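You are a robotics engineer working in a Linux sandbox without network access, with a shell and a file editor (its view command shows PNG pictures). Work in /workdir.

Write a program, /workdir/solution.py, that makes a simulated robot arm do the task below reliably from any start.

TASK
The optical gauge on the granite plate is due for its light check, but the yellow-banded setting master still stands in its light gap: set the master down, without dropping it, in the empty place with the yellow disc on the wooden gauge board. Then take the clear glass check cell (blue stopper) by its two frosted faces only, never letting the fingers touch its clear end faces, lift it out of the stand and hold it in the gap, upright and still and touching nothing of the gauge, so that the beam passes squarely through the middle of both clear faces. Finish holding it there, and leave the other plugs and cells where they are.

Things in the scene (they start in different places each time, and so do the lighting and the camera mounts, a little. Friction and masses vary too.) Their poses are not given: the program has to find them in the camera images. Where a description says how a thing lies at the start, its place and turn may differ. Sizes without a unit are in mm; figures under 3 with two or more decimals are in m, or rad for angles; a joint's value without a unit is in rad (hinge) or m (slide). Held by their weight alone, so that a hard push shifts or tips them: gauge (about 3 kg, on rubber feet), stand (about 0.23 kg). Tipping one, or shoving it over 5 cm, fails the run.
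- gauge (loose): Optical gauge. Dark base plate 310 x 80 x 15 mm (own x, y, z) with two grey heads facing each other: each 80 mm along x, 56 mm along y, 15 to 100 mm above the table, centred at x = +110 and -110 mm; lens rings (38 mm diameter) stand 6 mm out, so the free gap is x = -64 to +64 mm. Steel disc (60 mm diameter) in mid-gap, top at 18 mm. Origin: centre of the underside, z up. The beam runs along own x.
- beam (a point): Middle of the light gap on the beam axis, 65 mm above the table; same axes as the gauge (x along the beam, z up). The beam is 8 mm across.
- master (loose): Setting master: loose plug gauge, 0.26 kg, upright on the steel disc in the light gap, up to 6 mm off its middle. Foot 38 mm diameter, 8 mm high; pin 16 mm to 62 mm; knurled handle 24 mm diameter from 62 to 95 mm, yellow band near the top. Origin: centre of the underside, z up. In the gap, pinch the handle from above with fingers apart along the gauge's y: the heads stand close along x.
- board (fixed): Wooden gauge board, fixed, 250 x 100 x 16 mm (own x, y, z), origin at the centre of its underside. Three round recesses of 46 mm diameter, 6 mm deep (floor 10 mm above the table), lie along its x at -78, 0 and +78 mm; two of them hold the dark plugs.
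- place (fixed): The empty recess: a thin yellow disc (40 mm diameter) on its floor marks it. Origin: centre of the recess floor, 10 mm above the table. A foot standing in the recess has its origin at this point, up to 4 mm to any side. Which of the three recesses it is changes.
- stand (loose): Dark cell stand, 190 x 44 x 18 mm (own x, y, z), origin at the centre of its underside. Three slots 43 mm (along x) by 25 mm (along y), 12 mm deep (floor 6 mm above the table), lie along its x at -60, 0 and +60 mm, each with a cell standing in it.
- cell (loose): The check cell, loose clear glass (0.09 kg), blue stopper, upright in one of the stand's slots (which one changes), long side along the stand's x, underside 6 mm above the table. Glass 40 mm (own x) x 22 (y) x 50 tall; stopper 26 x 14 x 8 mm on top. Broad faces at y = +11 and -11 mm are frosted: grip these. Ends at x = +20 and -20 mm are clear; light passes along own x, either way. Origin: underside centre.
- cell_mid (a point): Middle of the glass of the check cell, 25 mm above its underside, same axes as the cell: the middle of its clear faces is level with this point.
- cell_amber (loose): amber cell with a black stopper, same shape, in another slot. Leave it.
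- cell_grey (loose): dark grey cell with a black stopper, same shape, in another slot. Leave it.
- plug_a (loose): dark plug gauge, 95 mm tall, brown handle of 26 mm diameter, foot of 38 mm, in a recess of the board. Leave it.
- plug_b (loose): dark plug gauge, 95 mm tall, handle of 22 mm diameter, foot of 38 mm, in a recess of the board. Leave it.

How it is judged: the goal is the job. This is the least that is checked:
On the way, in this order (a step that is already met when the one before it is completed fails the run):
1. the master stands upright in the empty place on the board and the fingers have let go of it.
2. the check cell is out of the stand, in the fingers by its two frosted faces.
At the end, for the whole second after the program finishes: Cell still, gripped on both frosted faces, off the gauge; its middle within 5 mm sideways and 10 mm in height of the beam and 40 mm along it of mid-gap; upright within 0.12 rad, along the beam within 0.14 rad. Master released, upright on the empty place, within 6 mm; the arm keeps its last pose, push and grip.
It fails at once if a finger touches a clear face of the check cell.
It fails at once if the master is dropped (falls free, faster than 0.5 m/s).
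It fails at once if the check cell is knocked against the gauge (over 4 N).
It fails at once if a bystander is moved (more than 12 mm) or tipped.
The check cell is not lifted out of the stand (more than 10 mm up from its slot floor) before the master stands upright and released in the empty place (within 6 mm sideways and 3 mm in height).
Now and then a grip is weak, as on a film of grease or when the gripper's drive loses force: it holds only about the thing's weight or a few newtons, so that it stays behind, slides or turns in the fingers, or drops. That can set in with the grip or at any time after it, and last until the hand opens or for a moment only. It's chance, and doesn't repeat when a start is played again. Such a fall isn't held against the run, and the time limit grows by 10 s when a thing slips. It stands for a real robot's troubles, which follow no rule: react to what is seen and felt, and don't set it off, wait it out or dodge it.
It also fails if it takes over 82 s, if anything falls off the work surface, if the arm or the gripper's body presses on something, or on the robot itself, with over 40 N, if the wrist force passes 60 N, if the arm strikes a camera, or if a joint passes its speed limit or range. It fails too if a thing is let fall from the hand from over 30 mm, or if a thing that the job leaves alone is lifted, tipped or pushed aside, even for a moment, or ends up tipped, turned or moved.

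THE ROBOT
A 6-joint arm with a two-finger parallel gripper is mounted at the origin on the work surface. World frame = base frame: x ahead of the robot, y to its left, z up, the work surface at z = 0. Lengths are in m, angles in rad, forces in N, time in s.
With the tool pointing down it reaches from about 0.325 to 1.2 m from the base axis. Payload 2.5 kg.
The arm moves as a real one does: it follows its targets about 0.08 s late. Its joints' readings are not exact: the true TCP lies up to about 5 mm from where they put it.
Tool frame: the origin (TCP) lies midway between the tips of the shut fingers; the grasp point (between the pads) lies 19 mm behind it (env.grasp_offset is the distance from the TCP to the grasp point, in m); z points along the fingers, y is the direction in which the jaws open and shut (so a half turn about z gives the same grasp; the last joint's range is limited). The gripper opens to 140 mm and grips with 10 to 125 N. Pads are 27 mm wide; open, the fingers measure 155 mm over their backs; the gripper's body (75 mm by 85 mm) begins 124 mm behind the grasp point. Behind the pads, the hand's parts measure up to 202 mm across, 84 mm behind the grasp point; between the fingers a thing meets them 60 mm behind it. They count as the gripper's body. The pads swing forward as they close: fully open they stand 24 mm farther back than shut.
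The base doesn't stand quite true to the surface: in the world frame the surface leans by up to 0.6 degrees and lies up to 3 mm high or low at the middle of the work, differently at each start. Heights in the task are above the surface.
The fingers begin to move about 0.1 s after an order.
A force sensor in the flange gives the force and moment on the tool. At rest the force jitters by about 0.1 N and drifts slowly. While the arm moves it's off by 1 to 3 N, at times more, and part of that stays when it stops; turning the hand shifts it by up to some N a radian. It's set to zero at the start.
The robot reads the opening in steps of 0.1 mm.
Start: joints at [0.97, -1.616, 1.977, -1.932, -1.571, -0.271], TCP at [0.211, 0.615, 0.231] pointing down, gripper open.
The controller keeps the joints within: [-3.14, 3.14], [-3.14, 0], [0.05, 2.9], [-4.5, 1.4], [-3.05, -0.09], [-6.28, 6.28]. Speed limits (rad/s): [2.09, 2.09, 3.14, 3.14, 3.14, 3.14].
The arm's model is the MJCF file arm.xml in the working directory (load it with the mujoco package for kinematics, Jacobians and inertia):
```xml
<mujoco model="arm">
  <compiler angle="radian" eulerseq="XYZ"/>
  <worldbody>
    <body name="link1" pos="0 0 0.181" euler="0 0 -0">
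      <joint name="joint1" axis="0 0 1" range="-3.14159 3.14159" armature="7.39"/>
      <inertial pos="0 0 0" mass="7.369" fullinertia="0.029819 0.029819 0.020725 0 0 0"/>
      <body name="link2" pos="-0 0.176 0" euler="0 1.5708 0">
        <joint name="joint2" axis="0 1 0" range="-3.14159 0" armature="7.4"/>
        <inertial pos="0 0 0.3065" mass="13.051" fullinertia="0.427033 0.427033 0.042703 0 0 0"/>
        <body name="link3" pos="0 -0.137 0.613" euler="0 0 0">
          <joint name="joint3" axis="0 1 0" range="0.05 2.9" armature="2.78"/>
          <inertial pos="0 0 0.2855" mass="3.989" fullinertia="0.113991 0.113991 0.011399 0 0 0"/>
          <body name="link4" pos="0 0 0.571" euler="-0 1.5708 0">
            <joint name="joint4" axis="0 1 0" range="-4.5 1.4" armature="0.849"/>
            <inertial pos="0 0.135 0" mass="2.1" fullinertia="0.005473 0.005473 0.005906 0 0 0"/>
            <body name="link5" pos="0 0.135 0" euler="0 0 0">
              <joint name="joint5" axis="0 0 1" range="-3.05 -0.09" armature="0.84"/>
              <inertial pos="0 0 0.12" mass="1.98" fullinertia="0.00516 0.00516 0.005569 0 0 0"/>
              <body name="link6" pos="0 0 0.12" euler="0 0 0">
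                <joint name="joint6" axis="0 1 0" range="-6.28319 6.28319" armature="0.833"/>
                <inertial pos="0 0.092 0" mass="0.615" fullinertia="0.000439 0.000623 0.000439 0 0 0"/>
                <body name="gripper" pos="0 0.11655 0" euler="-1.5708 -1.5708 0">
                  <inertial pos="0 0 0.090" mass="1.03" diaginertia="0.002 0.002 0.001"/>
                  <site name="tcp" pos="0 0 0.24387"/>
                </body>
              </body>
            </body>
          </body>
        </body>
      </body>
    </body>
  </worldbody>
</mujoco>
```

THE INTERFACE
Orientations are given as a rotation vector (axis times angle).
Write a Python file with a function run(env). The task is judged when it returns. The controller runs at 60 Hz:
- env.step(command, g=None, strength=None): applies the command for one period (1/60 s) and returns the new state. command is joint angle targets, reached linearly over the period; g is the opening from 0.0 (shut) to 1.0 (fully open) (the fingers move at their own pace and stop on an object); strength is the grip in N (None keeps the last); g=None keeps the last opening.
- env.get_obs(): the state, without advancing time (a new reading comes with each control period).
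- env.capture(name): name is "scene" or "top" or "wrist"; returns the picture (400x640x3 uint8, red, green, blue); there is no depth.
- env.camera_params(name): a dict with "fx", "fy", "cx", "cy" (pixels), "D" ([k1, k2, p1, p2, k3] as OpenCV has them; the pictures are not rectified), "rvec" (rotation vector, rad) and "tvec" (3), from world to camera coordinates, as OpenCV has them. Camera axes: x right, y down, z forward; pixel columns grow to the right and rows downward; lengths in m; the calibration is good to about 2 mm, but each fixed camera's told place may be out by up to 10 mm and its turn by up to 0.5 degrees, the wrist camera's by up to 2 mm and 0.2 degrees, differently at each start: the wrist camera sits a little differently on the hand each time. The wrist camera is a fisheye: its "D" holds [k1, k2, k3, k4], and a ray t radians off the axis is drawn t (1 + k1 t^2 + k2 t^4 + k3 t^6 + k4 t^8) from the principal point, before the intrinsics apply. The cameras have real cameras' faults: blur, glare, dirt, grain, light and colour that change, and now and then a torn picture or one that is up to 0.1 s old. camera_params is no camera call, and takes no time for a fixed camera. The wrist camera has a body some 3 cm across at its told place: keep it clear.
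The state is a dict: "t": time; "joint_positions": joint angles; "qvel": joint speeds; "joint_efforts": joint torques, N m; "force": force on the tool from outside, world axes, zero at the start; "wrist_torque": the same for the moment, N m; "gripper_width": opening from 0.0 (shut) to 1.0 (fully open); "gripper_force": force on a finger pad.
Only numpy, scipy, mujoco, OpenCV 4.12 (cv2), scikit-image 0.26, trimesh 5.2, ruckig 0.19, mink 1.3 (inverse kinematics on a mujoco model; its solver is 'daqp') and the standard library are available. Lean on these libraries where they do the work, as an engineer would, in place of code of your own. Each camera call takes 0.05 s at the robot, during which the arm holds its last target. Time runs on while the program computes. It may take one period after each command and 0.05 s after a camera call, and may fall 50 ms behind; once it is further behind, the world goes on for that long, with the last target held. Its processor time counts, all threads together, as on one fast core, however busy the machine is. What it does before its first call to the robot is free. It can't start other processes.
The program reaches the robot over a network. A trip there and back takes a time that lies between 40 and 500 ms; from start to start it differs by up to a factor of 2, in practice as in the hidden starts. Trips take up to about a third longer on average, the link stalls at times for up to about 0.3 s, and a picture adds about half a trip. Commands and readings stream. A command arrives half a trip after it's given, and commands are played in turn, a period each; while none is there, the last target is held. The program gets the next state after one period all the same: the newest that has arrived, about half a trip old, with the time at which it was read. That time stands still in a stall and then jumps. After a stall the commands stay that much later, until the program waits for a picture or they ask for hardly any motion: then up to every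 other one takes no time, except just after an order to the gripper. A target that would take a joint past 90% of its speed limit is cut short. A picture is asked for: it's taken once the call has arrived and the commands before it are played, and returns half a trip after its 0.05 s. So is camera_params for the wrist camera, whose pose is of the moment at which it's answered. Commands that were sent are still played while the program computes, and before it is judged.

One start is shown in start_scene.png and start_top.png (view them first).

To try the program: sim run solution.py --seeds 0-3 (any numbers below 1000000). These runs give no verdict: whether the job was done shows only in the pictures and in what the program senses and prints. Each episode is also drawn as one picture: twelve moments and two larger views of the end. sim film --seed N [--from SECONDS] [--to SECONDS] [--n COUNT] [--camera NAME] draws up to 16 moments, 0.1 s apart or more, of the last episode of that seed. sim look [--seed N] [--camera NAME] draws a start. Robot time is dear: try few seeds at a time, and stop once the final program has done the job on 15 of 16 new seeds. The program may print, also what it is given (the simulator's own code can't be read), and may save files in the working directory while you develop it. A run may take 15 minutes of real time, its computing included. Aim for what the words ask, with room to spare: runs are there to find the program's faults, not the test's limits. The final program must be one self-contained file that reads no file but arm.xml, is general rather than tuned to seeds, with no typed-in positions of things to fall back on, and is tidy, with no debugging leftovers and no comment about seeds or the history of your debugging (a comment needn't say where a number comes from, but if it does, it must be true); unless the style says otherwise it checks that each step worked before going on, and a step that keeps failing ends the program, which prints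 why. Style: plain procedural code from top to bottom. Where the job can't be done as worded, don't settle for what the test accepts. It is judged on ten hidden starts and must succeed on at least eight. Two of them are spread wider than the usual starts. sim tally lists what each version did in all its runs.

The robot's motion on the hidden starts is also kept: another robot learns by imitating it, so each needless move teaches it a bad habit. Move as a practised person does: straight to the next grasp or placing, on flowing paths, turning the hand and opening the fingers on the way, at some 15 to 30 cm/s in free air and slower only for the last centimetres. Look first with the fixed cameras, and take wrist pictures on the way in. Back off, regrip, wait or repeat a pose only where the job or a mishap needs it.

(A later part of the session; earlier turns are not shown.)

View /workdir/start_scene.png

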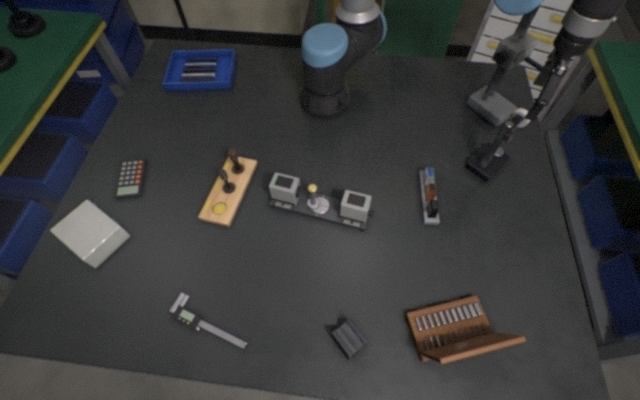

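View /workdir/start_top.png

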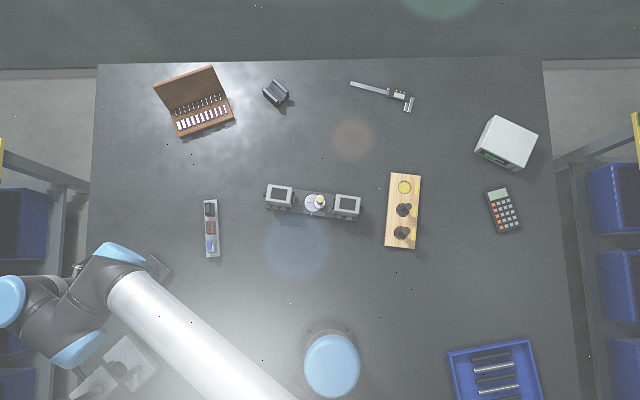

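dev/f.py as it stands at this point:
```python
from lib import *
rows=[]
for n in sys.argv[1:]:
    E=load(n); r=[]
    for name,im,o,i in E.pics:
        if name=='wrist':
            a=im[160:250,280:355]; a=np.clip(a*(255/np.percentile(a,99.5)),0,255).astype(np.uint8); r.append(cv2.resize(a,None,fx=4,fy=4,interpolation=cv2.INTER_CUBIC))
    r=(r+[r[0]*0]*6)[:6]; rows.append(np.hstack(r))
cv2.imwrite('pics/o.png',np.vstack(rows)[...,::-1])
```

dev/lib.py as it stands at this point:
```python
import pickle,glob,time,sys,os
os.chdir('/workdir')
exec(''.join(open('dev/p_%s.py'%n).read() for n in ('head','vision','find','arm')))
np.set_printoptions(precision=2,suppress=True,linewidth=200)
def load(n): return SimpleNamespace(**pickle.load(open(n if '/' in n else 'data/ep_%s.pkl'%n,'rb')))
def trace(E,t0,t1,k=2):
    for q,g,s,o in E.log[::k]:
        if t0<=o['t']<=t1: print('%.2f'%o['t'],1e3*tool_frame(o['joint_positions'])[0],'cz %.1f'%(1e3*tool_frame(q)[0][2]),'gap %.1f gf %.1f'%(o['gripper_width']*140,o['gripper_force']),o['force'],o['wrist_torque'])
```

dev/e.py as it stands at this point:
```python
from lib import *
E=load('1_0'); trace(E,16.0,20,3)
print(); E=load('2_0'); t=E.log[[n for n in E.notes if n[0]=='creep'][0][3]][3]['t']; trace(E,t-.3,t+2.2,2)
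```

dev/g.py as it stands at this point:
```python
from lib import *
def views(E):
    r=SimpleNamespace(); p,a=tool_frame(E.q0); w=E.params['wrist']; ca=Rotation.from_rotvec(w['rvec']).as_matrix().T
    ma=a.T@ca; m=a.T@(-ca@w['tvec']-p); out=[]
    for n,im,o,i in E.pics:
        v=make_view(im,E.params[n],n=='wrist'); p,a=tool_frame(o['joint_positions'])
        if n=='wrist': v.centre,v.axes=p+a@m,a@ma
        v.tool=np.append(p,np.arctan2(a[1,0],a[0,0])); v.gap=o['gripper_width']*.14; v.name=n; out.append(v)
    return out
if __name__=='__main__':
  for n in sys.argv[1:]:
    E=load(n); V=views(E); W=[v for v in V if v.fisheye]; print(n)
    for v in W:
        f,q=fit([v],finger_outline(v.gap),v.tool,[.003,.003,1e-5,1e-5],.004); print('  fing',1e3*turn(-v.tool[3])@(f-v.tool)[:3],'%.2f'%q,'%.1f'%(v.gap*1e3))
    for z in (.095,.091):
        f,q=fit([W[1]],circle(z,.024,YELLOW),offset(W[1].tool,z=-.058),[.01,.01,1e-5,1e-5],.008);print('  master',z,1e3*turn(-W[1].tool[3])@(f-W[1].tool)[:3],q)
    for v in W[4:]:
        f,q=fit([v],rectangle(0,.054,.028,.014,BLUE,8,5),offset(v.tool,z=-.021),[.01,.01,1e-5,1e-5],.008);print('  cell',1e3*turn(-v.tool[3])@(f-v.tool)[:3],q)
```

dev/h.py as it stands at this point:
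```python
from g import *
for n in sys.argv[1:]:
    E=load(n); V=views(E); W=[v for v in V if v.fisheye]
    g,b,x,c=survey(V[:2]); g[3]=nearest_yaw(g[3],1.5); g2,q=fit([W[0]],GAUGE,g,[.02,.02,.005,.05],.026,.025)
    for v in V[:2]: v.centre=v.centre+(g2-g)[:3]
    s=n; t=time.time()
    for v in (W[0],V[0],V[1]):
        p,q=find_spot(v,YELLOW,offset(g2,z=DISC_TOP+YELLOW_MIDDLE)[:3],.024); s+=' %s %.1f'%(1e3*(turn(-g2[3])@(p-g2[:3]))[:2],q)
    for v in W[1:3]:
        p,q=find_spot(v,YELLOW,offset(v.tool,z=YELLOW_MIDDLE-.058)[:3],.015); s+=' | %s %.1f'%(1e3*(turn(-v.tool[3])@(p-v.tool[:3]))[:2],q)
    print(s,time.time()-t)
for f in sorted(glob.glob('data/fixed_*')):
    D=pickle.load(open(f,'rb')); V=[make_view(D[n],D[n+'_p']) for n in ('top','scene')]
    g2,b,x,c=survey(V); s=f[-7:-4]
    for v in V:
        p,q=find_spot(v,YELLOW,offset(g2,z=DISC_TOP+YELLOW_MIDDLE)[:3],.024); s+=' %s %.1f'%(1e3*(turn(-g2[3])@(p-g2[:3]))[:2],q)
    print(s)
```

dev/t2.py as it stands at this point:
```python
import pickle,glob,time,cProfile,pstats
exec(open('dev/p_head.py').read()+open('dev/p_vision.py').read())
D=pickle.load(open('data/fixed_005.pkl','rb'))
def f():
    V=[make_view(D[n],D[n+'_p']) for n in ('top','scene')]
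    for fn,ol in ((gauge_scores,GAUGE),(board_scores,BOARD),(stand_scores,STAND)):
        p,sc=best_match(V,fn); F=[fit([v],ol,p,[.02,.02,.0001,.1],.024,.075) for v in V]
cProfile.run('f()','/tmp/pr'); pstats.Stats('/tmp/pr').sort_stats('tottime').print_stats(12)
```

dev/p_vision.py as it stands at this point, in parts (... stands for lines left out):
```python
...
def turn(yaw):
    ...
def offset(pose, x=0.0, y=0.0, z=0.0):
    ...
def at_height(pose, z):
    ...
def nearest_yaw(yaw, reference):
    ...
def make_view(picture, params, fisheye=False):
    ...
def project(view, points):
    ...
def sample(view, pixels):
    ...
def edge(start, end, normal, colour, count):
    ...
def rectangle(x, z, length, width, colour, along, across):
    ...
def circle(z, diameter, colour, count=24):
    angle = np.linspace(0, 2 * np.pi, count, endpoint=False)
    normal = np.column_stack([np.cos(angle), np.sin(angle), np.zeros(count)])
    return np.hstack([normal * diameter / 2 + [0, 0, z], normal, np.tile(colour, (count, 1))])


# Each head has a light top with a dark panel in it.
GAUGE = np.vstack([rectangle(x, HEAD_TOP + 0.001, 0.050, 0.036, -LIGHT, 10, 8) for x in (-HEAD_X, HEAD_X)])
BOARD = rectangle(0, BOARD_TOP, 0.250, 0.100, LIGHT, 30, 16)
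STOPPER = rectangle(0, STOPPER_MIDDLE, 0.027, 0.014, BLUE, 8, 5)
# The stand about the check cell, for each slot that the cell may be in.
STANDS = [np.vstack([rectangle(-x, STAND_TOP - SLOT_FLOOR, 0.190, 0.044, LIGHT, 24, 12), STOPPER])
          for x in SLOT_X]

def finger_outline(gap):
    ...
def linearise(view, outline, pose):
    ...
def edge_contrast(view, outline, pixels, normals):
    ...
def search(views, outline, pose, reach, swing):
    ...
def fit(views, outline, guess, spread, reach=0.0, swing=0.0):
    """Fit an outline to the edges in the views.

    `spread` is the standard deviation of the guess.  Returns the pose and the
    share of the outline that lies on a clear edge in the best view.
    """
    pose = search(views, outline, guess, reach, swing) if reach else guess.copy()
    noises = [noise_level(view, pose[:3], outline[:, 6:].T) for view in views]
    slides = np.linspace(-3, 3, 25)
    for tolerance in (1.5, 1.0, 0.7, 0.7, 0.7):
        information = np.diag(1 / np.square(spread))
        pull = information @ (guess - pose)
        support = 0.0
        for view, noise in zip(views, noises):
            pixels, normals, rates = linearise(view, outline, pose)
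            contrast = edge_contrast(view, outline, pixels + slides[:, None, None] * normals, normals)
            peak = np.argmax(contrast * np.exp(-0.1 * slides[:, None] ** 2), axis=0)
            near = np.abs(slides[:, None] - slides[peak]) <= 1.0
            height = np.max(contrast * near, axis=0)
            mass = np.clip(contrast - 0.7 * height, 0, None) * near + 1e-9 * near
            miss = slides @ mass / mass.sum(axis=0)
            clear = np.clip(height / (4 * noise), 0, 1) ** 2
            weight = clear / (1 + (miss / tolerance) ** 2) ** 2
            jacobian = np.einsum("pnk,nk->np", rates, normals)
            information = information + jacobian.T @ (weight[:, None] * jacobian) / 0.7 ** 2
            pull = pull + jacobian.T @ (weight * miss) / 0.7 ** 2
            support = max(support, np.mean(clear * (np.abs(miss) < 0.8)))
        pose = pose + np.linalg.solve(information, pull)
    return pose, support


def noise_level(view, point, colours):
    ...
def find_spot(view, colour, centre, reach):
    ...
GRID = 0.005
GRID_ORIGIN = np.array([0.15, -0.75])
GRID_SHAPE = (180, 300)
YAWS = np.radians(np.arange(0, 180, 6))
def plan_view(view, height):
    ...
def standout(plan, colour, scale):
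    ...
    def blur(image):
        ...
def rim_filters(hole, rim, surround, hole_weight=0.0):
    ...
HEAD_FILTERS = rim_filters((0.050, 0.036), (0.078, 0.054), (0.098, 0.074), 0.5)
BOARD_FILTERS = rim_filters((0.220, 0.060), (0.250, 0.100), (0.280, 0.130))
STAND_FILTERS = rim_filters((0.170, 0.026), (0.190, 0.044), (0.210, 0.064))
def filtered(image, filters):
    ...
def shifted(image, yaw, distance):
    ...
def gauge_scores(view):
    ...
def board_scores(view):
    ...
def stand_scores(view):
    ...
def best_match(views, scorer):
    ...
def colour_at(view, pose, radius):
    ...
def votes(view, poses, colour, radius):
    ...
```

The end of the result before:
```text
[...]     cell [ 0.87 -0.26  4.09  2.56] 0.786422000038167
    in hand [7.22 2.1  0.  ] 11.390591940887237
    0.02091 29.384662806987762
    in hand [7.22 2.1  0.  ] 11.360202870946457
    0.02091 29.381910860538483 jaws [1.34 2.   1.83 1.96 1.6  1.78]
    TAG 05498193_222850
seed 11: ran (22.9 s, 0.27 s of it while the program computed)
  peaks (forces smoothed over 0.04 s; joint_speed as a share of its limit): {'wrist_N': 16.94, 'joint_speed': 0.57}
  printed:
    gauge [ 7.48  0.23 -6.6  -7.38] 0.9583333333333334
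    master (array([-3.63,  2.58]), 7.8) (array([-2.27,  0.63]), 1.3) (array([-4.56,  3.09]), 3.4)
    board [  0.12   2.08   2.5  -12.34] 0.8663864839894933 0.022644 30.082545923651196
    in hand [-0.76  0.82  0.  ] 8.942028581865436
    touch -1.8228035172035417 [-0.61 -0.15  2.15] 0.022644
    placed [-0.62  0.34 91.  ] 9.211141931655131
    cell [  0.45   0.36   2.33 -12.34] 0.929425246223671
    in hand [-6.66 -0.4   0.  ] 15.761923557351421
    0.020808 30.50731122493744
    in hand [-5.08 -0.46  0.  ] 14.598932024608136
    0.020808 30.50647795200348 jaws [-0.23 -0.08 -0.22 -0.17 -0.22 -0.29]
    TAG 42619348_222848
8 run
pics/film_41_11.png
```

```bash
cd /workdir; python dev/f.py 0_0 5_0 6_0 8_0; cat > dev/e.py <<'E'
from lib import *
for n,a,b in (('5_0',-2.3,-1.0),('8_0',-1.4,-.4)):
  E=load(n); t=E.log[[n for n in E.notes if n[0]=='released'][0][3]-1][3]['t']; trace(E,t+a,t+b,2); print()
for f in sorted(glob.glob('data/ep_*')):
    E=load(f); gf=np.array([o['gripper_force'] for *_,o in E.log]); T=np.array([o['t'] for *_,o in E.log])
    print(f,' '.join('%.0f'%x for x in gf[gf>0][::14]))
E
python dev/e.py
```

View /workdir/pics/o.png

```text
7.80 [538.99 -98.46 193.36] cz 191.0 gap 22.5 gf 30.8 [ 0.39  0.03 -2.09] [0.02 0.02 0.01]
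7.83 [ 538.2  -105.41  193.34] cz 190.0 gap 22.5 gf 30.8 [-0.21 -0.72 -3.83] [ 0.02  0.01 -0.01]
7.86 [ 537.15 -114.66  193.25] cz 188.9 gap 22.5 gf 30.8 [ 0.09 -0.46 -3.2 ] [ 0.03  0.03 -0.01]
7.89 [ 536.1  -123.92  193.08] cz 187.8 gap 22.5 gf 30.8 [ 1.37  0.05 -3.08] [0.04 0.04 0.  ]
7.92 [ 535.32 -130.85  192.88] cz 186.7 gap 22.5 gf 30.8 [ 1.88 -0.45 -3.36] [0.01 0.03 0.  ]
7.94 [ 534.54 -137.73  192.51] cz 185.8 gap 22.5 gf 30.8 [ 1.49 -0.28 -3.79] [-0.01 -0.   -0.  ]
8.00 [ 532.76 -153.41  191.46] cz 185.0 gap 22.5 gf 30.8 [ 0.93 -0.13 -3.94] [-0.06  0.02 -0.01]
8.03 [ 532.03 -159.84  190.84] cz 184.4 gap 22.5 gf 30.8 [ 0.41  0.52 -2.5 ] [-0.12  0.06 -0.  ]
8.06 [ 531.09 -167.96  189.88] cz 184.0 gap 22.5 gf 30.8 [ 0.88 -0.48 -2.76] [-0.18  0.06  0.01]
8.09 [ 530.22 -175.39  188.82] cz 183.8 gap 22.5 gf 30.8 [ 0.46 -1.96 -2.52] [-0.22  0.08 -0.01]
8.10 [ 530.02 -177.12  188.55] cz 183.7 gap 22.5 gf 30.8 [-0.42 -1.55 -3.24] [-0.23  0.06 -0.01]
8.10 [ 530.02 -177.12  188.55] cz 183.6 gap 22.5 gf 30.8 [-0.42 -1.55 -3.24] [-0.23  0.06 -0.01]
8.10 [ 530.02 -177.12  188.55] cz 183.6 gap 22.5 gf 30.8 [-0.42 -1.55 -3.24] [-0.23  0.06 -0.01]
8.10 [ 530.02 -177.12  188.55] cz 183.6 gap 22.5 gf 30.8 [-0.42 -1.55 -3.24] [-0.23  0.06 -0.01]
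8.26 [ 527.44 -198.24  184.32] cz 183.6 gap 22.5 gf 30.8 [ 0.14 -1.58 -3.8 ] [-0.41  0.08 -0.  ]
8.28 [ 527.3  -199.25  184.04] cz 183.6 gap 22.5 gf 30.8 [-0.39 -1.62 -3.83] [-0.24  0.05 -0.02]
8.32 [ 527.21 -199.85  183.87] cz 183.6 gap 22.5 gf 30.8 [ 0.09 -0.76 -3.3 ] [-0.1   0.04  0.  ]
8.65 [ 527.   -202.23  183.34] cz 183.6 gap 22.5 gf 30.8 [ 0.17  0.28 -2.95] [ 0.06  0.02 -0.01]
8.66 [ 526.99 -202.23  183.33] cz 183.6 gap 22.5 gf 30.8 [-0.12  0.26 -3.19] [ 0.04  0.01 -0.01]
8.68 [ 527.01 -202.23  183.34] cz 183.3 gap 22.5 gf 30.8 [ 0.33  0.15 -3.17] [ 0.04 -0.01  0.  ]
8.75 [ 527.   -202.23  183.34] cz 182.8 gap 22.5 gf 30.8 [ 0.35  0.09 -3.  ] [ 0.05  0.02 -0.01]
8.78 [ 527.   -202.22  183.34] cz 181.9 gap 22.5 gf 30.8 [ 0.07  0.17 -2.94] [ 0.04  0.   -0.03]
8.82 [ 527.01 -202.22  183.34] cz 180.4 gap 22.5 gf 30.8 [ 0.11  0.09 -2.85] [ 0.04  0.02 -0.  ]
8.85 [ 527.01 -202.22  183.33] cz 178.2 gap 22.5 gf 30.8 [ 0.19 -0.14 -2.81] [0.04 0.   0.01]
8.88 [ 527.01 -202.22  183.26] cz 175.2 gap 22.5 gf 30.8 [ 0.06  0.21 -2.53] [ 0.06  0.02 -0.  ]
8.92 [ 527.03 -202.24  183.08] cz 171.5 gap 22.5 gf 30.8 [ 0.12  0.05 -2.65] [0.02 0.01 0.  ]
8.96 [ 527.07 -202.24  182.5 ] cz 167.0 gap 22.5 gf 30.8 [-0.18  0.19 -1.98] [ 0.04  0.04 -0.  ]
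8.99 [ 527.11 -202.24  181.61] cz 161.9 gap 22.5 gf 30.8 [-0.38 -0.46 -1.82] [0.04 0.01 0.  ]
9.00 [ 527.13 -202.25  181.32] cz 156.1 gap 22.5 gf 30.8 [-0.34 -0.37 -1.91] [0.05 0.05 0.01]
9.03 [ 527.16 -202.23  179.75] cz 150.0 gap 22.5 gf 30.8 [-0.4  -0.19 -1.85] [ 0.01  0.02 -0.  ]
9.09 [ 527.2  -202.18  175.34] cz 143.6 gap 22.5 gf 30.8 [-0.85 -0.22 -0.82] [0.03 0.02 0.  ]

10.45 [ 465.1  -382.02   70.08] cz 68.1 gap 22.6 gf 29.4 [ 1.96 -0.42 -2.55] [0.02 0.02 0.05]
10.48 [ 465.11 -382.04   69.57] cz 67.9 gap 22.6 gf 29.4 [ 1.91 -0.44 -2.99] [0.03 0.02 0.04]
10.52 [ 465.13 -382.06   69.18] cz 67.6 gap 22.6 gf 29.4 [ 2.02 -0.38 -2.24] [0.03 0.   0.04]
10.54 [ 465.15 -382.08   68.95] cz 67.4 gap 22.6 gf 29.4 [ 1.93 -0.1  -2.26] [0.03 0.02 0.05]
10.57 [ 465.17 -382.09   68.7 ] cz 67.2 gap 22.6 gf 29.4 [ 1.88 -0.53 -2.16] [0.02 0.02 0.03]
10.61 [ 465.18 -382.12   68.48] cz 66.9 gap 22.6 gf 29.4 [ 2.12 -0.07 -1.91] [0.04 0.01 0.04]
10.65 [ 465.19 -382.13   68.2 ] cz 66.7 gap 22.6 gf 29.4 [ 2.08 -0.27 -1.81] [0.03 0.01 0.04]
10.68 [ 465.19 -382.14   67.98] cz 66.5 gap 22.6 gf 29.4 [ 2.02 -0.14 -1.81] [0.02 0.03 0.04]
10.72 [ 465.2  -382.14   67.75] cz 66.2 gap 22.6 gf 29.4 [ 2.14 -0.53 -1.98] [0.02 0.02 0.03]
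10.75 [ 465.21 -382.15   67.53] cz 66.0 gap 22.6 gf 29.4 [ 2.35 -0.28 -2.26] [0.02 0.01 0.03]
10.78 [ 465.2  -382.14   67.29] cz 65.8 gap 22.6 gf 29.4 [ 2.52 -0.33 -2.25] [0.04 0.02 0.05]
10.82 [ 465.2  -382.15   67.06] cz 65.5 gap 22.6 gf 29.4 [ 2.06 -0.36 -2.29] [0.04 0.02 0.02]
10.84 [ 465.21 -382.15   66.89] cz 65.3 gap 22.6 gf 29.4 [ 2.01 -0.53 -2.09] [0.05 0.01 0.03]
10.88 [ 465.2  -382.15   66.66] cz 65.1 gap 22.6 gf 29.4 [ 2.49 -0.37 -2.42] [0.05 0.04 0.03]
10.90 [ 465.21 -382.14   66.48] cz 64.8 gap 22.6 gf 29.4 [ 2.21 -0.57 -2.52] [0.02 0.03 0.05]
10.95 [ 465.2  -382.15   66.13] cz 64.6 gap 22.6 gf 29.4 [ 2.11 -0.53 -2.17] [ 0.03 -0.    0.04]
10.98 [ 465.21 -382.15   65.9 ] cz 64.4 gap 22.6 gf 29.4 [ 2.   -0.32 -2.21] [0.03 0.03 0.03]
11.02 [ 465.2  -382.15   65.67] cz 64.1 gap 22.6 gf 29.4 [ 2.31  0.09 -2.05] [0.03 0.02 0.05]
11.02 [ 465.2  -382.15   65.67] cz 63.9 gap 22.6 gf 29.4 [ 2.31  0.09 -2.05] [0.03 0.02 0.05]
11.02 [ 465.2  -382.15   65.67] cz 63.7 gap 22.6 gf 29.4 [ 2.31  0.09 -2.05] [0.03 0.02 0.05]
11.02 [ 465.2  -382.15   65.67] cz 63.4 gap 22.6 gf 29.4 [ 2.31  0.09 -2.05] [0.03 0.02 0.05]
11.02 [ 465.2  -382.15   65.67] cz 63.2 gap 22.6 gf 29.4 [ 2.31  0.09 -2.05] [0.03 0.02 0.05]
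11.02 [ 465.2  -382.15   65.67] cz 63.0 gap 22.6 gf 29.4 [ 2.31  0.09 -2.05] [0.03 0.02 0.05]
11.02 [ 465.2  -382.15   65.67] cz 62.7 gap 22.6 gf 29.4 [ 2.31  0.09 -2.05] [0.03 0.02 0.05]
11.25 [ 465.57 -382.72   65.02] cz 65.0 gap 22.6 gf 30.6 [ 0.56  2.17 10.2 ] [0.86 0.72 0.01]
11.28 [ 465.58 -382.72   65.01] cz 65.0 gap 22.6 gf 30.6 [0.51 2.25 9.96] [0.81 0.73 0.03]
11.28 [ 465.58 -382.73   65.02] cz 65.0 gap 22.6 gf 30.6 [ 0.53  2.2  10.04] [0.83 0.72 0.02]
11.32 [ 465.59 -382.73   65.02] cz 65.0 gap 22.6 gf 30.6 [0.64 2.02 9.7 ] [0.84 0.71 0.02]
11.38 [ 465.6  -382.75   64.98] cz 65.0 gap 22.6 gf 30.9 [-0.17  2.74 13.21] [1.09 0.99 0.01]
11.41 [ 465.65 -382.85   64.93] cz 65.0 gap 22.6 gf 31.3 [-1.36  4.19 17.67] [1.5  1.43 0.01]
11.44 [ 465.74 -382.97   64.89] cz 65.0 gap 22.6 gf 31.5 [-1.34  4.37 19.89] [1.53 1.33 0.02]

data/ep_0_0.pkl 0 32 31 31 31 31 31 31 31 31 31 31 31 31 31 31 31 31 31 31 31 33 30 30 24 24 24 24 24 24 24 24 24 24 24 24 24 24
data/ep_10_0.pkl 1 31 31 31 31 31 31 31 31 31 31 31 31 31 31 31 31 31 31 31 32 30 30 29 29 29 29 29 29 29 29 29 29 29 29 29 29 29
data/ep_11_0.pkl 1 30 30 30 30 30 30 30 30 30 30 30 30 30 30 30 30 30 30 30 30 31 31 30 31 31 31 31 31 31 31 31 31 31 31 31 31
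data/ep_1_0.pkl 0 28 28 28 28 28 28 28 28 28 28 28 28 28 28 28 28 28 28 28 30 25 2 2
data/ep_2_0.pkl 2 27 27 27 27 27 27 27 27 27 27 27 27 27 27 27 27 27 27 27 27 31 25 25 25 25 25 25 25 25 25 25 25 25 25 25 25 25 25
data/ep_3_0.pkl 27 27 27 27 27 27 27 27 27 27 27 27 27 27 27 27 27 27 27 27 28 24 25 25 25 25 25 25 25 25 25 25 25 25 25 25 25 25
data/ep_4_0.pkl 10 30 29 29 29 29 29 29 29 29 29 29 29 29 29 29 29 29 29 31 30 30 30 30 30 30 30 30 30 30 30 30 30 30 30 30
data/ep_5_0.pkl 32 31 31 31 31 31 31 31 31 31 31 31 31 31 31 31 31 31 31 30 28 28 28 28 28 28 28 28 28 28 28 28
data/ep_6_0.pkl 2 31 31 31 31 31 31 31 31 31 31 31 31 31 31 31 31 31 31 32 31 30 30 30 30 30 30 30 30 30 30 30 30 30 30 30 30
data/ep_7_0.pkl 9 32 31 31 31 31 31 31 31 31 31 31 31 31 31 31 31 31 31 31 31 32 33 29 29 29 29 29 29 29 29 29 29 29 29 29 29 29 29
data/ep_8_0.pkl 9 30 29 29 29 29 29 29 29 29 29 29 29 29 29 29 29 29 29 29 29 31 32 31 31 30 30 30 30 30 30 30 30 30 30 30 30 30
data/ep_9_0.pkl 8 30 30 30 30 30 30 30 30 30 30 30 30 30 30 30 30 30 31 30 30 29 29 29 29 29 29 29 29 29 29 29 29 29 29 29
```

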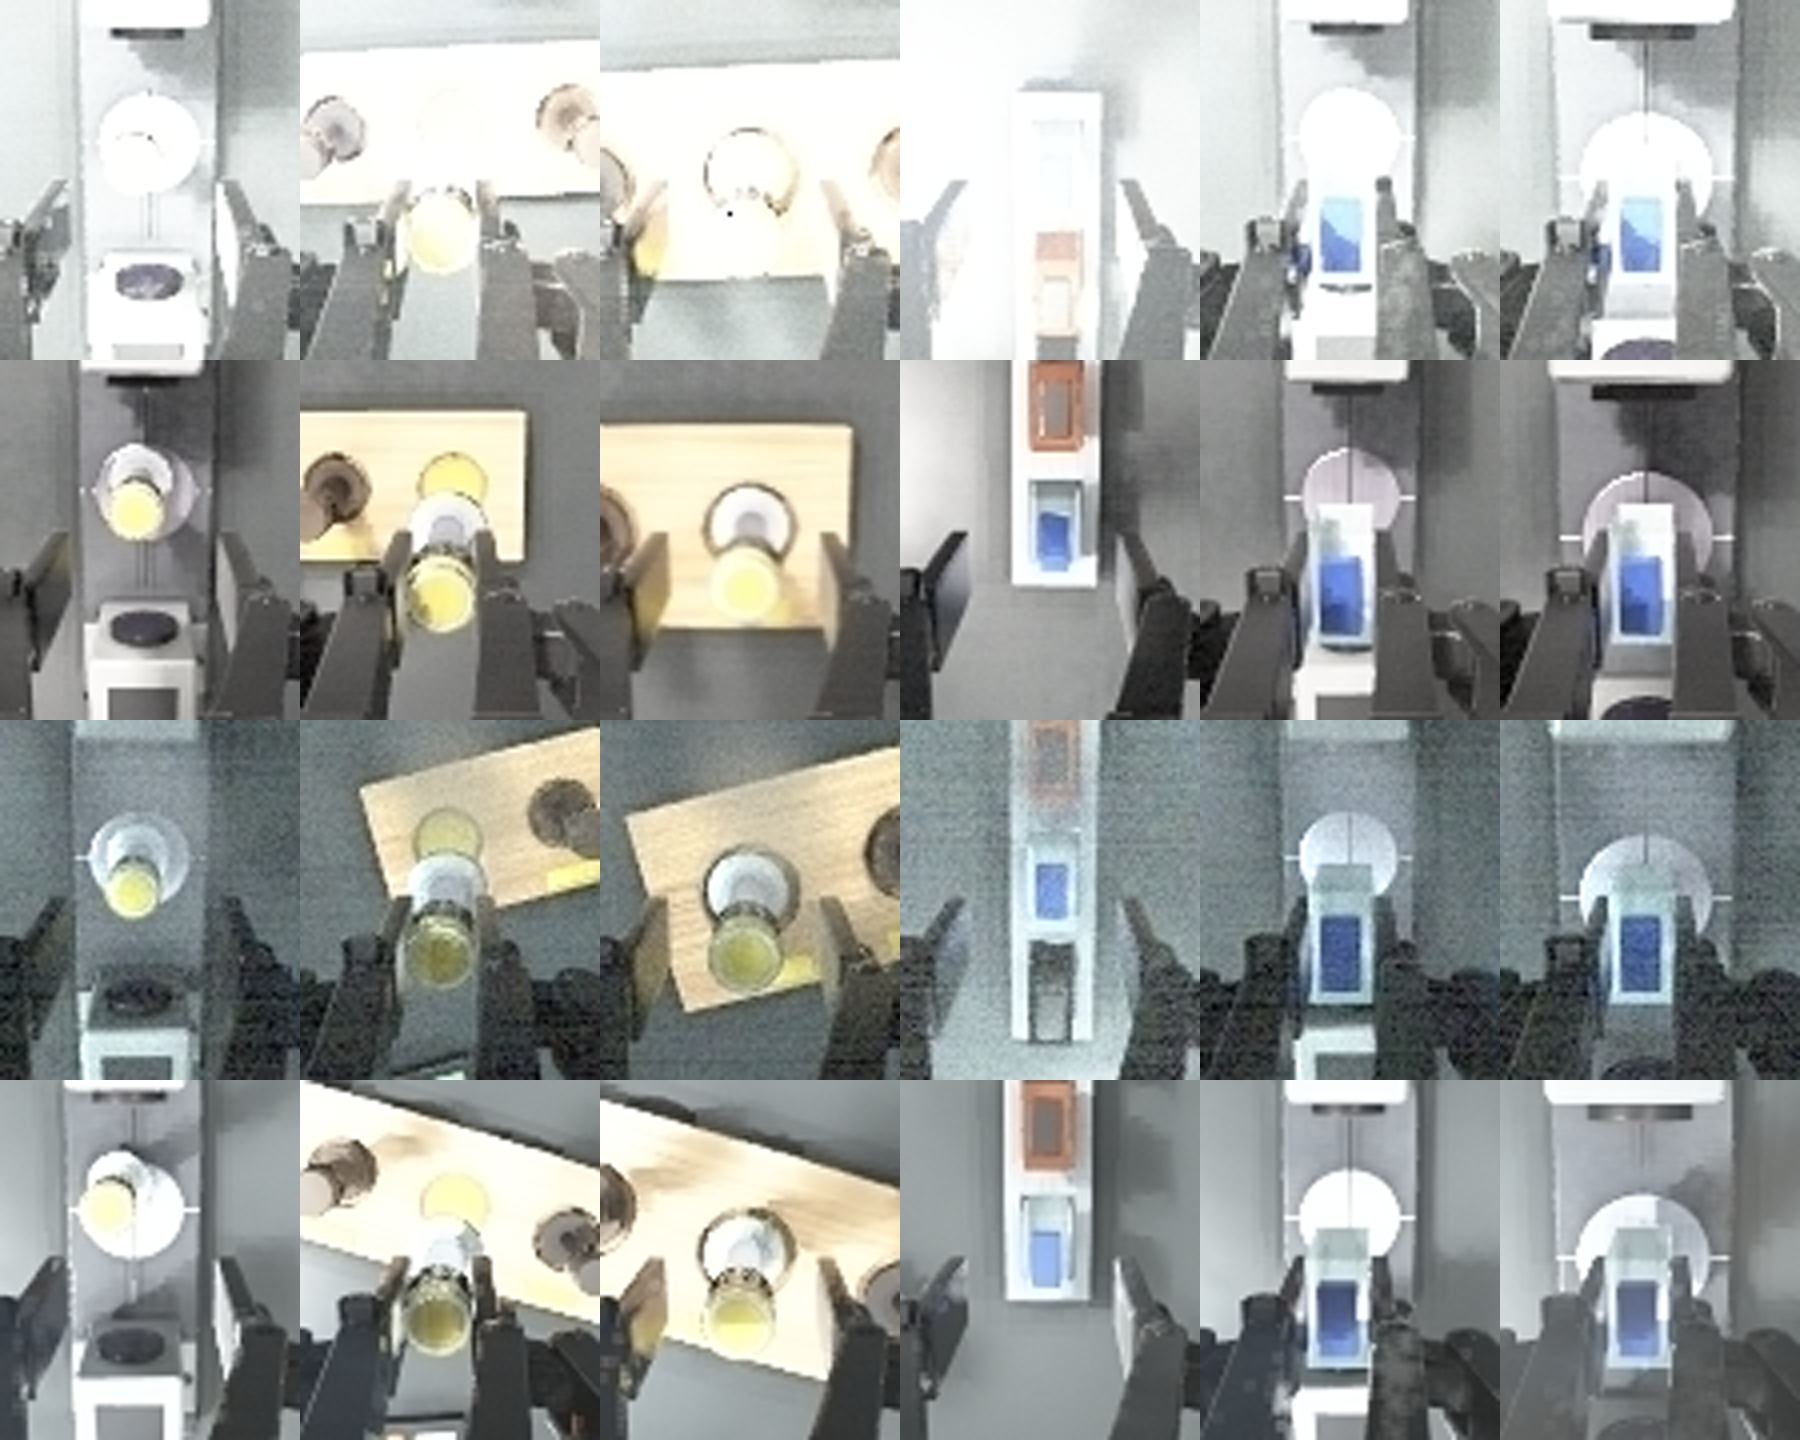

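```bash
cd /workdir; sed '/^def run(env)/,$d' dev/p_job1.py > /tmp/a.py; cat >> /tmp/a.py <<'E'
def run(env):
    np.set_printoptions(precision=2,suppress=True,linewidth=200)
    robot=connect(env); note=env.note; robot.jaws=[]
    V=[fixed_view(robot,n) for n in ('top','scene')]
    gauge,board,rx,cell=survey(V)
    gauge[3]=nearest_yaw(gauge[3],robot.target[3])
    hover=offset(gauge,z=0.15); s=robot.target
    glide(robot,[(at_height(s+0.25*(hover-s),s[2]+0.03),FAST),(at_height(s+0.85*(hover-s),0.2),FAST),(hover,FAST)],OPENING)
    w=look(robot)
    g,q=fit([w],GAUGE,gauge,[.02,.02,.005,.05],.026,.025); P('gauge',1e3*g,q)
    p,q=find_spot(w,YELLOW,offset(g,z=DISC_TOP+YELLOW_MIDDLE)[:3],.03); m=np.append(p-[0,0,YELLOW_MIDDLE],g[3])
    glide(robot,[(offset(g,0.078,0,.15),FAST),(offset(g,0.078,0,.112),NEAR)],0.0); hold(robot,.4); f0=robot.state['force'][2]
    for i in range(300):
        command(robot,offset(robot.target,z=-.005*PERIOD))
        if robot.state['force'][2]>f0+2.5: break
    P('tip touch minus estimate',1e3*(tool_pose(robot)[2]-g[2]-.1))
    glide(robot,[(offset(g,0.078,0,.15),NEAR),(offset(g,0,0,.15),FAST)],OPENING); hold(robot,.3)
    take(robot,MASTER,m); P(robot.state['gripper_force'])
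    for s in (10,60,10):
        command(robot,robot.target,0.0,s); hold(robot,.6); P(s,robot.state['gripper_force'],gap(robot))
E
cat dev/p_{head,vision,find,arm}.py /tmp/a.py dev/rec.py > dev/touch.py; sim run dev/touch.py --seeds 9-11 | grep -v drawn; rm data/run_*
```

```text
seed 9: ran (15.01 s, 0.29 s of it while the program computed)
  peaks (forces smoothed over 0.04 s; joint_speed as a share of its limit): {'wrist_N': 20.67, 'joint_speed': 0.27}
  printed:
    gauge [ 619.8   -65.39   -4.29 1731.78] 1.0
    tip touch minus estimate 0.5035781153987506
    29.68801631592214
    10 29.555454847868532 0.022644
    60 62.483060136437416 0.021318
    10 62.48296536505222 0.021318
    TAG 40406145_222951
seed 10: ran (14.94 s, 0.3 s of it while the program computed)
  peaks (forces smoothed over 0.04 s; joint_speed as a share of its limit): {'wrist_N': 24.48, 'joint_speed': 0.25}
  printed:
    gauge [ 659.08    3.45   -4.23 1354.04] 0.8905253728337894
    tip touch minus estimate 2.3039526234165524
    31.55062471504607
    10 31.54873012592816 0.022542
    60 61.13097740631929 0.021522
    10 61.13106844295544 0.021522
    TAG 05498193_222950
seed 11: ran (15.03 s, 0.31 s of it while the program computed)
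  peaks (forces smoothed over 0.04 s; joint_speed as a share of its limit): {'wrist_N': 31.29, 'joint_speed': 0.38}
  printed:
    gauge [ 430.32 -111.96   -6.61 1283.71] 0.9583333333333334
    tip touch minus estimate 2.0093701990333557
    30.4529681004351
    10 30.436121518869186 0.022644
    60 61.965569237777345 0.02142
    10 61.965292595750725 0.02142
    TAG 42619348_222950
3 run
```

```bash
cd /workdir; python - <<'E'
s=open('dev/p_vision.py').read()
s=s.replace("HEAD_TOP + 0.001,","HEAD_TOP,")
s=s.replace('''            jacobian = np.einsum("pnk,nk->np", rates, normals)
''','''            jacobian = np.einsum("pnk,nk->np", rates, normals)
            # Glare moves all edges outward alike, which must not be taken for nearness.
            jacobian = jacobian - weight @ jacobian / (weight.sum() + BLOOM)
            miss = miss - weight @ miss / (weight.sum() + BLOOM)
''')
open('dev/p_vision.py','w').write(s)
E
cat > dev/h.py <<'E'
import lib
from g import *
touch={'0':-3.99,'4':-1.02,'6':.77,'7':-3.14,'8':-1.6,'9':1.18,'10':-2.89,'11':-1.82,'1':1.8,'2':-1.75,'3':-1.3}
for n in touch:
    E=load(n+'_0'); V=views(E); W=[v for v in V if v.fisheye]; N={k:v for k,v,*_ in E.notes}
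    rel=N['released']; floor=rel[2]+touch[n]*1e-3-(0.058 if n in '123' else 0)-0.010 - (N['master'][2]-.018)
    s='%2s true db %.1f'%(n,floor*1e3)
    for B in (1e6,3):
        lib.BLOOM=B
        g,q=fit([W[0]],GAUGE,N['gauge'],[.02,.02,.005,.05],.026,.025)
        b,q2=fit([W[1]],BOARD,at_height(N['board'],g[2]),[.02,.02,.004,.05],.02,.025)
        c,q3=find_cell_in_stand([W[3]],at_height(N['cell'],g[2]+.006),[.02,.02,.004,.05],.016,.025)
        s+=' | g %.1f err b %.1f  c-g %.1f q %.2f %.2f %.2f'%(1e3*g[2],1e3*(b[2]-g[2]-floor),1e3*(c[2]-g[2]-.006),q,q2,q3)
    pl=offset(rel,z=-0.058 if n in '123' else 0)
    for col in (YELLOW,np.array([-.5,1,-.5])*1.5):
        p,q=find_spot(W[2],col,offset(pl,z=YELLOW_MIDDLE)[:3],0.007); s+=' placed %s %.1f'%(1e3*(turn(-pl[3])@(p-pl[:3]))[:2],q)
    for v in W[4:]:
        f,q=fit([v],STOPPER,offset(v.tool,z=-.021),[.01,.01,1e-5,1e-5],.012);s+=' cell %s %.2f'%(1e3*(turn(-v.tool[3])@(f-v.tool)[:3])[:2],q)
    print(s)
E
OMP_NUM_THREADS=1 python dev/h.py
```

```text
 0 true db -1.8 | g 0.1 err b 3.1  c-g 5.8 q 0.93 0.95 0.50 | g 1.3 err b -0.8  c-g 2.1 q 0.99 0.95 0.50 placed [-33.72  17.91] -0.0 placed [-33.72  17.91] 0.0 cell [ 0.63 -0.  ] 1.00 cell [ 0.86 -0.02] 1.00
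 4 true db 1.0 | g -2.1 err b 0.1  c-g 5.0 q 0.84 0.88 0.93 | g -2.1 err b -1.1  c-g 5.6 q 0.84 0.88 0.93 placed [-2.29 -1.12] 8.1 placed [-1.45 -0.38] 9.3 cell [-0.    0.34] 1.00 cell [0.28 0.33] 1.00
 6 true db 0.1 | g 0.4 err b -1.7  c-g 1.2 q 1.00 0.85 0.93 | g 0.3 err b -2.2  c-g 0.8 q 1.00 0.85 0.93 placed [-0.88 -1.58] 4.9 placed [-0.42 -1.04] 6.9 cell [-0.87  0.33] 0.86 cell [0.11 0.36] 0.85
 7 true db -3.5 | g -1.1 err b 2.3  c-g 4.5 q 0.93 0.87 0.94 | g -1.0 err b 1.4  c-g 3.0 q 0.93 0.87 0.94 placed [-0.82 -1.15] 7.1 placed [-0.99 -0.17] 4.9 cell [0.12 0.59] 0.69 cell [-0.09  0.61] 0.92
 8 true db 0.2 | g -2.2 err b 0.7  c-g 0.8 q 1.00 0.90 1.00 | g -2.0 err b -2.1  c-g 0.0 q 1.00 0.90 1.00 placed [-0.49  0.08] 9.2 placed [-0.99  0.17] 9.7 cell [-1.61  0.96] 0.98 cell [-1.75  0.98] 0.92
 9 true db 2.4 | g -3.3 err b -2.1  c-g -0.8 q 1.00 0.81 1.00 | g -3.2 err b -3.8  c-g -1.5 q 1.00 0.81 1.00 placed [-3.53  0.07] 6.6 placed [-2.63 -0.59] 8.6 cell [ 0.34 -0.06] 1.00 cell [0.29 0.02] 1.00
10 true db -1.1 | g -3.3 err b 2.0  c-g 3.2 q 0.89 0.86 0.79 | g -3.3 err b 1.7  c-g 1.0 q 0.89 0.86 0.80 placed [-0.55 -2.17] 9.1 placed [-0.06 -2.06] 8.8 cell [0.34 1.91] 1.00 cell [0.3  1.92] 1.00
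11 true db 0.7 | g -5.6 err b 0.9  c-g 1.4 q 0.96 0.87 0.93 | g -5.3 err b -2.1  c-g -0.1 q 0.96 0.89 0.95 placed [-0.62  0.34] 9.2 placed [0.34 0.62] 9.8 cell [-0.58 -0.23] 1.00 cell [ 0.12 -0.12] 1.00
 1 true db 1.1 | g -3.6 err b -2.7  c-g 0.6 q 0.92 0.85 0.85 | g -3.6 err b -3.3  c-g -1.2 q 0.92 0.86 0.85 placed [-5.57  0.47] 6.6 placed [-5.57  0.47] 6.2 cell [  7.46 -14.45] 0.04 cell [  6.35 -13.3 ] 0.12
 2 true db -2.6 | g -3.1 err b 0.9  c-g 2.2 q 0.96 0.91 0.96 | g -3.0 err b -1.0  c-g 0.8 q 0.96 0.91 0.96 placed [-2.65 -1.72] 11.7 placed [-2.65 -1.72] 10.3 cell [-1.36  0.5 ] 1.00 cell [-1.37  0.67] 1.00
 3 true db -0.5 | g -3.3 err b 0.4  c-g -0.0 q 1.00 0.88 1.00 | g -3.3 err b -2.8  c-g -1.0 q 1.00 0.88 1.00 placed [-5.52 -0.26] 10.6 placed [-5.    0.22] 10.6 cell [-1.84  0.67] 1.00 cell [-1.66  0.68] 1.00
```

```bash
cd /workdir; cat > dev/tear.py <<'E'
from lib import *
L=[]
def add(tag,im):
    a=cv2.GaussianBlur(im.astype(np.float32).mean(2),(9,1),2); a=np.diff(a,axis=1)
    a/=np.linalg.norm(a,axis=1,keepdims=True)+1e-6
    c=(a[1:]*a[:-1]).sum(1); r=ndimage.median_filter(c,9)-c; r[:8]=r[-8:]=0
    L.append((r.max(),tag,int(r.argmax()),im))
for f in sorted(glob.glob('data/ep_*')):
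    for k,(n,im,o,i) in enumerate(load(f).pics): add(f'{f} {k} {n}',im)
for f in sorted(glob.glob('data/fixed_*')):
    D=pickle.load(open(f,'rb'))
    for n in ('top','scene'): add(f+n,D[n])
L.sort(key=lambda x:-x[0]); print(len(L))
for x in L[:10]: print(x[:3])
cv2.imwrite('pics/o.png',np.vstack([np.hstack([np.clip(x[3]*(255/np.percentile(x[3],99)),0,255).astype(np.uint8) for x in L[i:i+3]]) for i in (0,3)])[...,::-1])
E
python dev/tear.py
```

View /workdir/pics/o.png

```text
165
(np.float32(0.8141371), 'data/fixed_019.pkltop', 61)
(np.float32(0.7924584), 'data/ep_2_0.pkl 9 wrist', 196)
(np.float32(0.76255834), 'data/fixed_023.pkltop', 49)
(np.float32(0.7347903), 'data/ep_0_0.pkl 0 top', 58)
(np.float32(0.7323963), 'data/fixed_000.pkltop', 58)
(np.float32(0.6585109), 'data/fixed_021.pkltop', 61)
(np.float32(0.6418357), 'data/ep_0_0.pkl 2 wrist', 166)
(np.float32(0.6395061), 'data/ep_0_0.pkl 7 wrist', 165)
(np.float32(0.6211507), 'data/fixed_011.pkltop', 38)
(np.float32(0.61162007), 'data/fixed_005.pkltop', 58)
```

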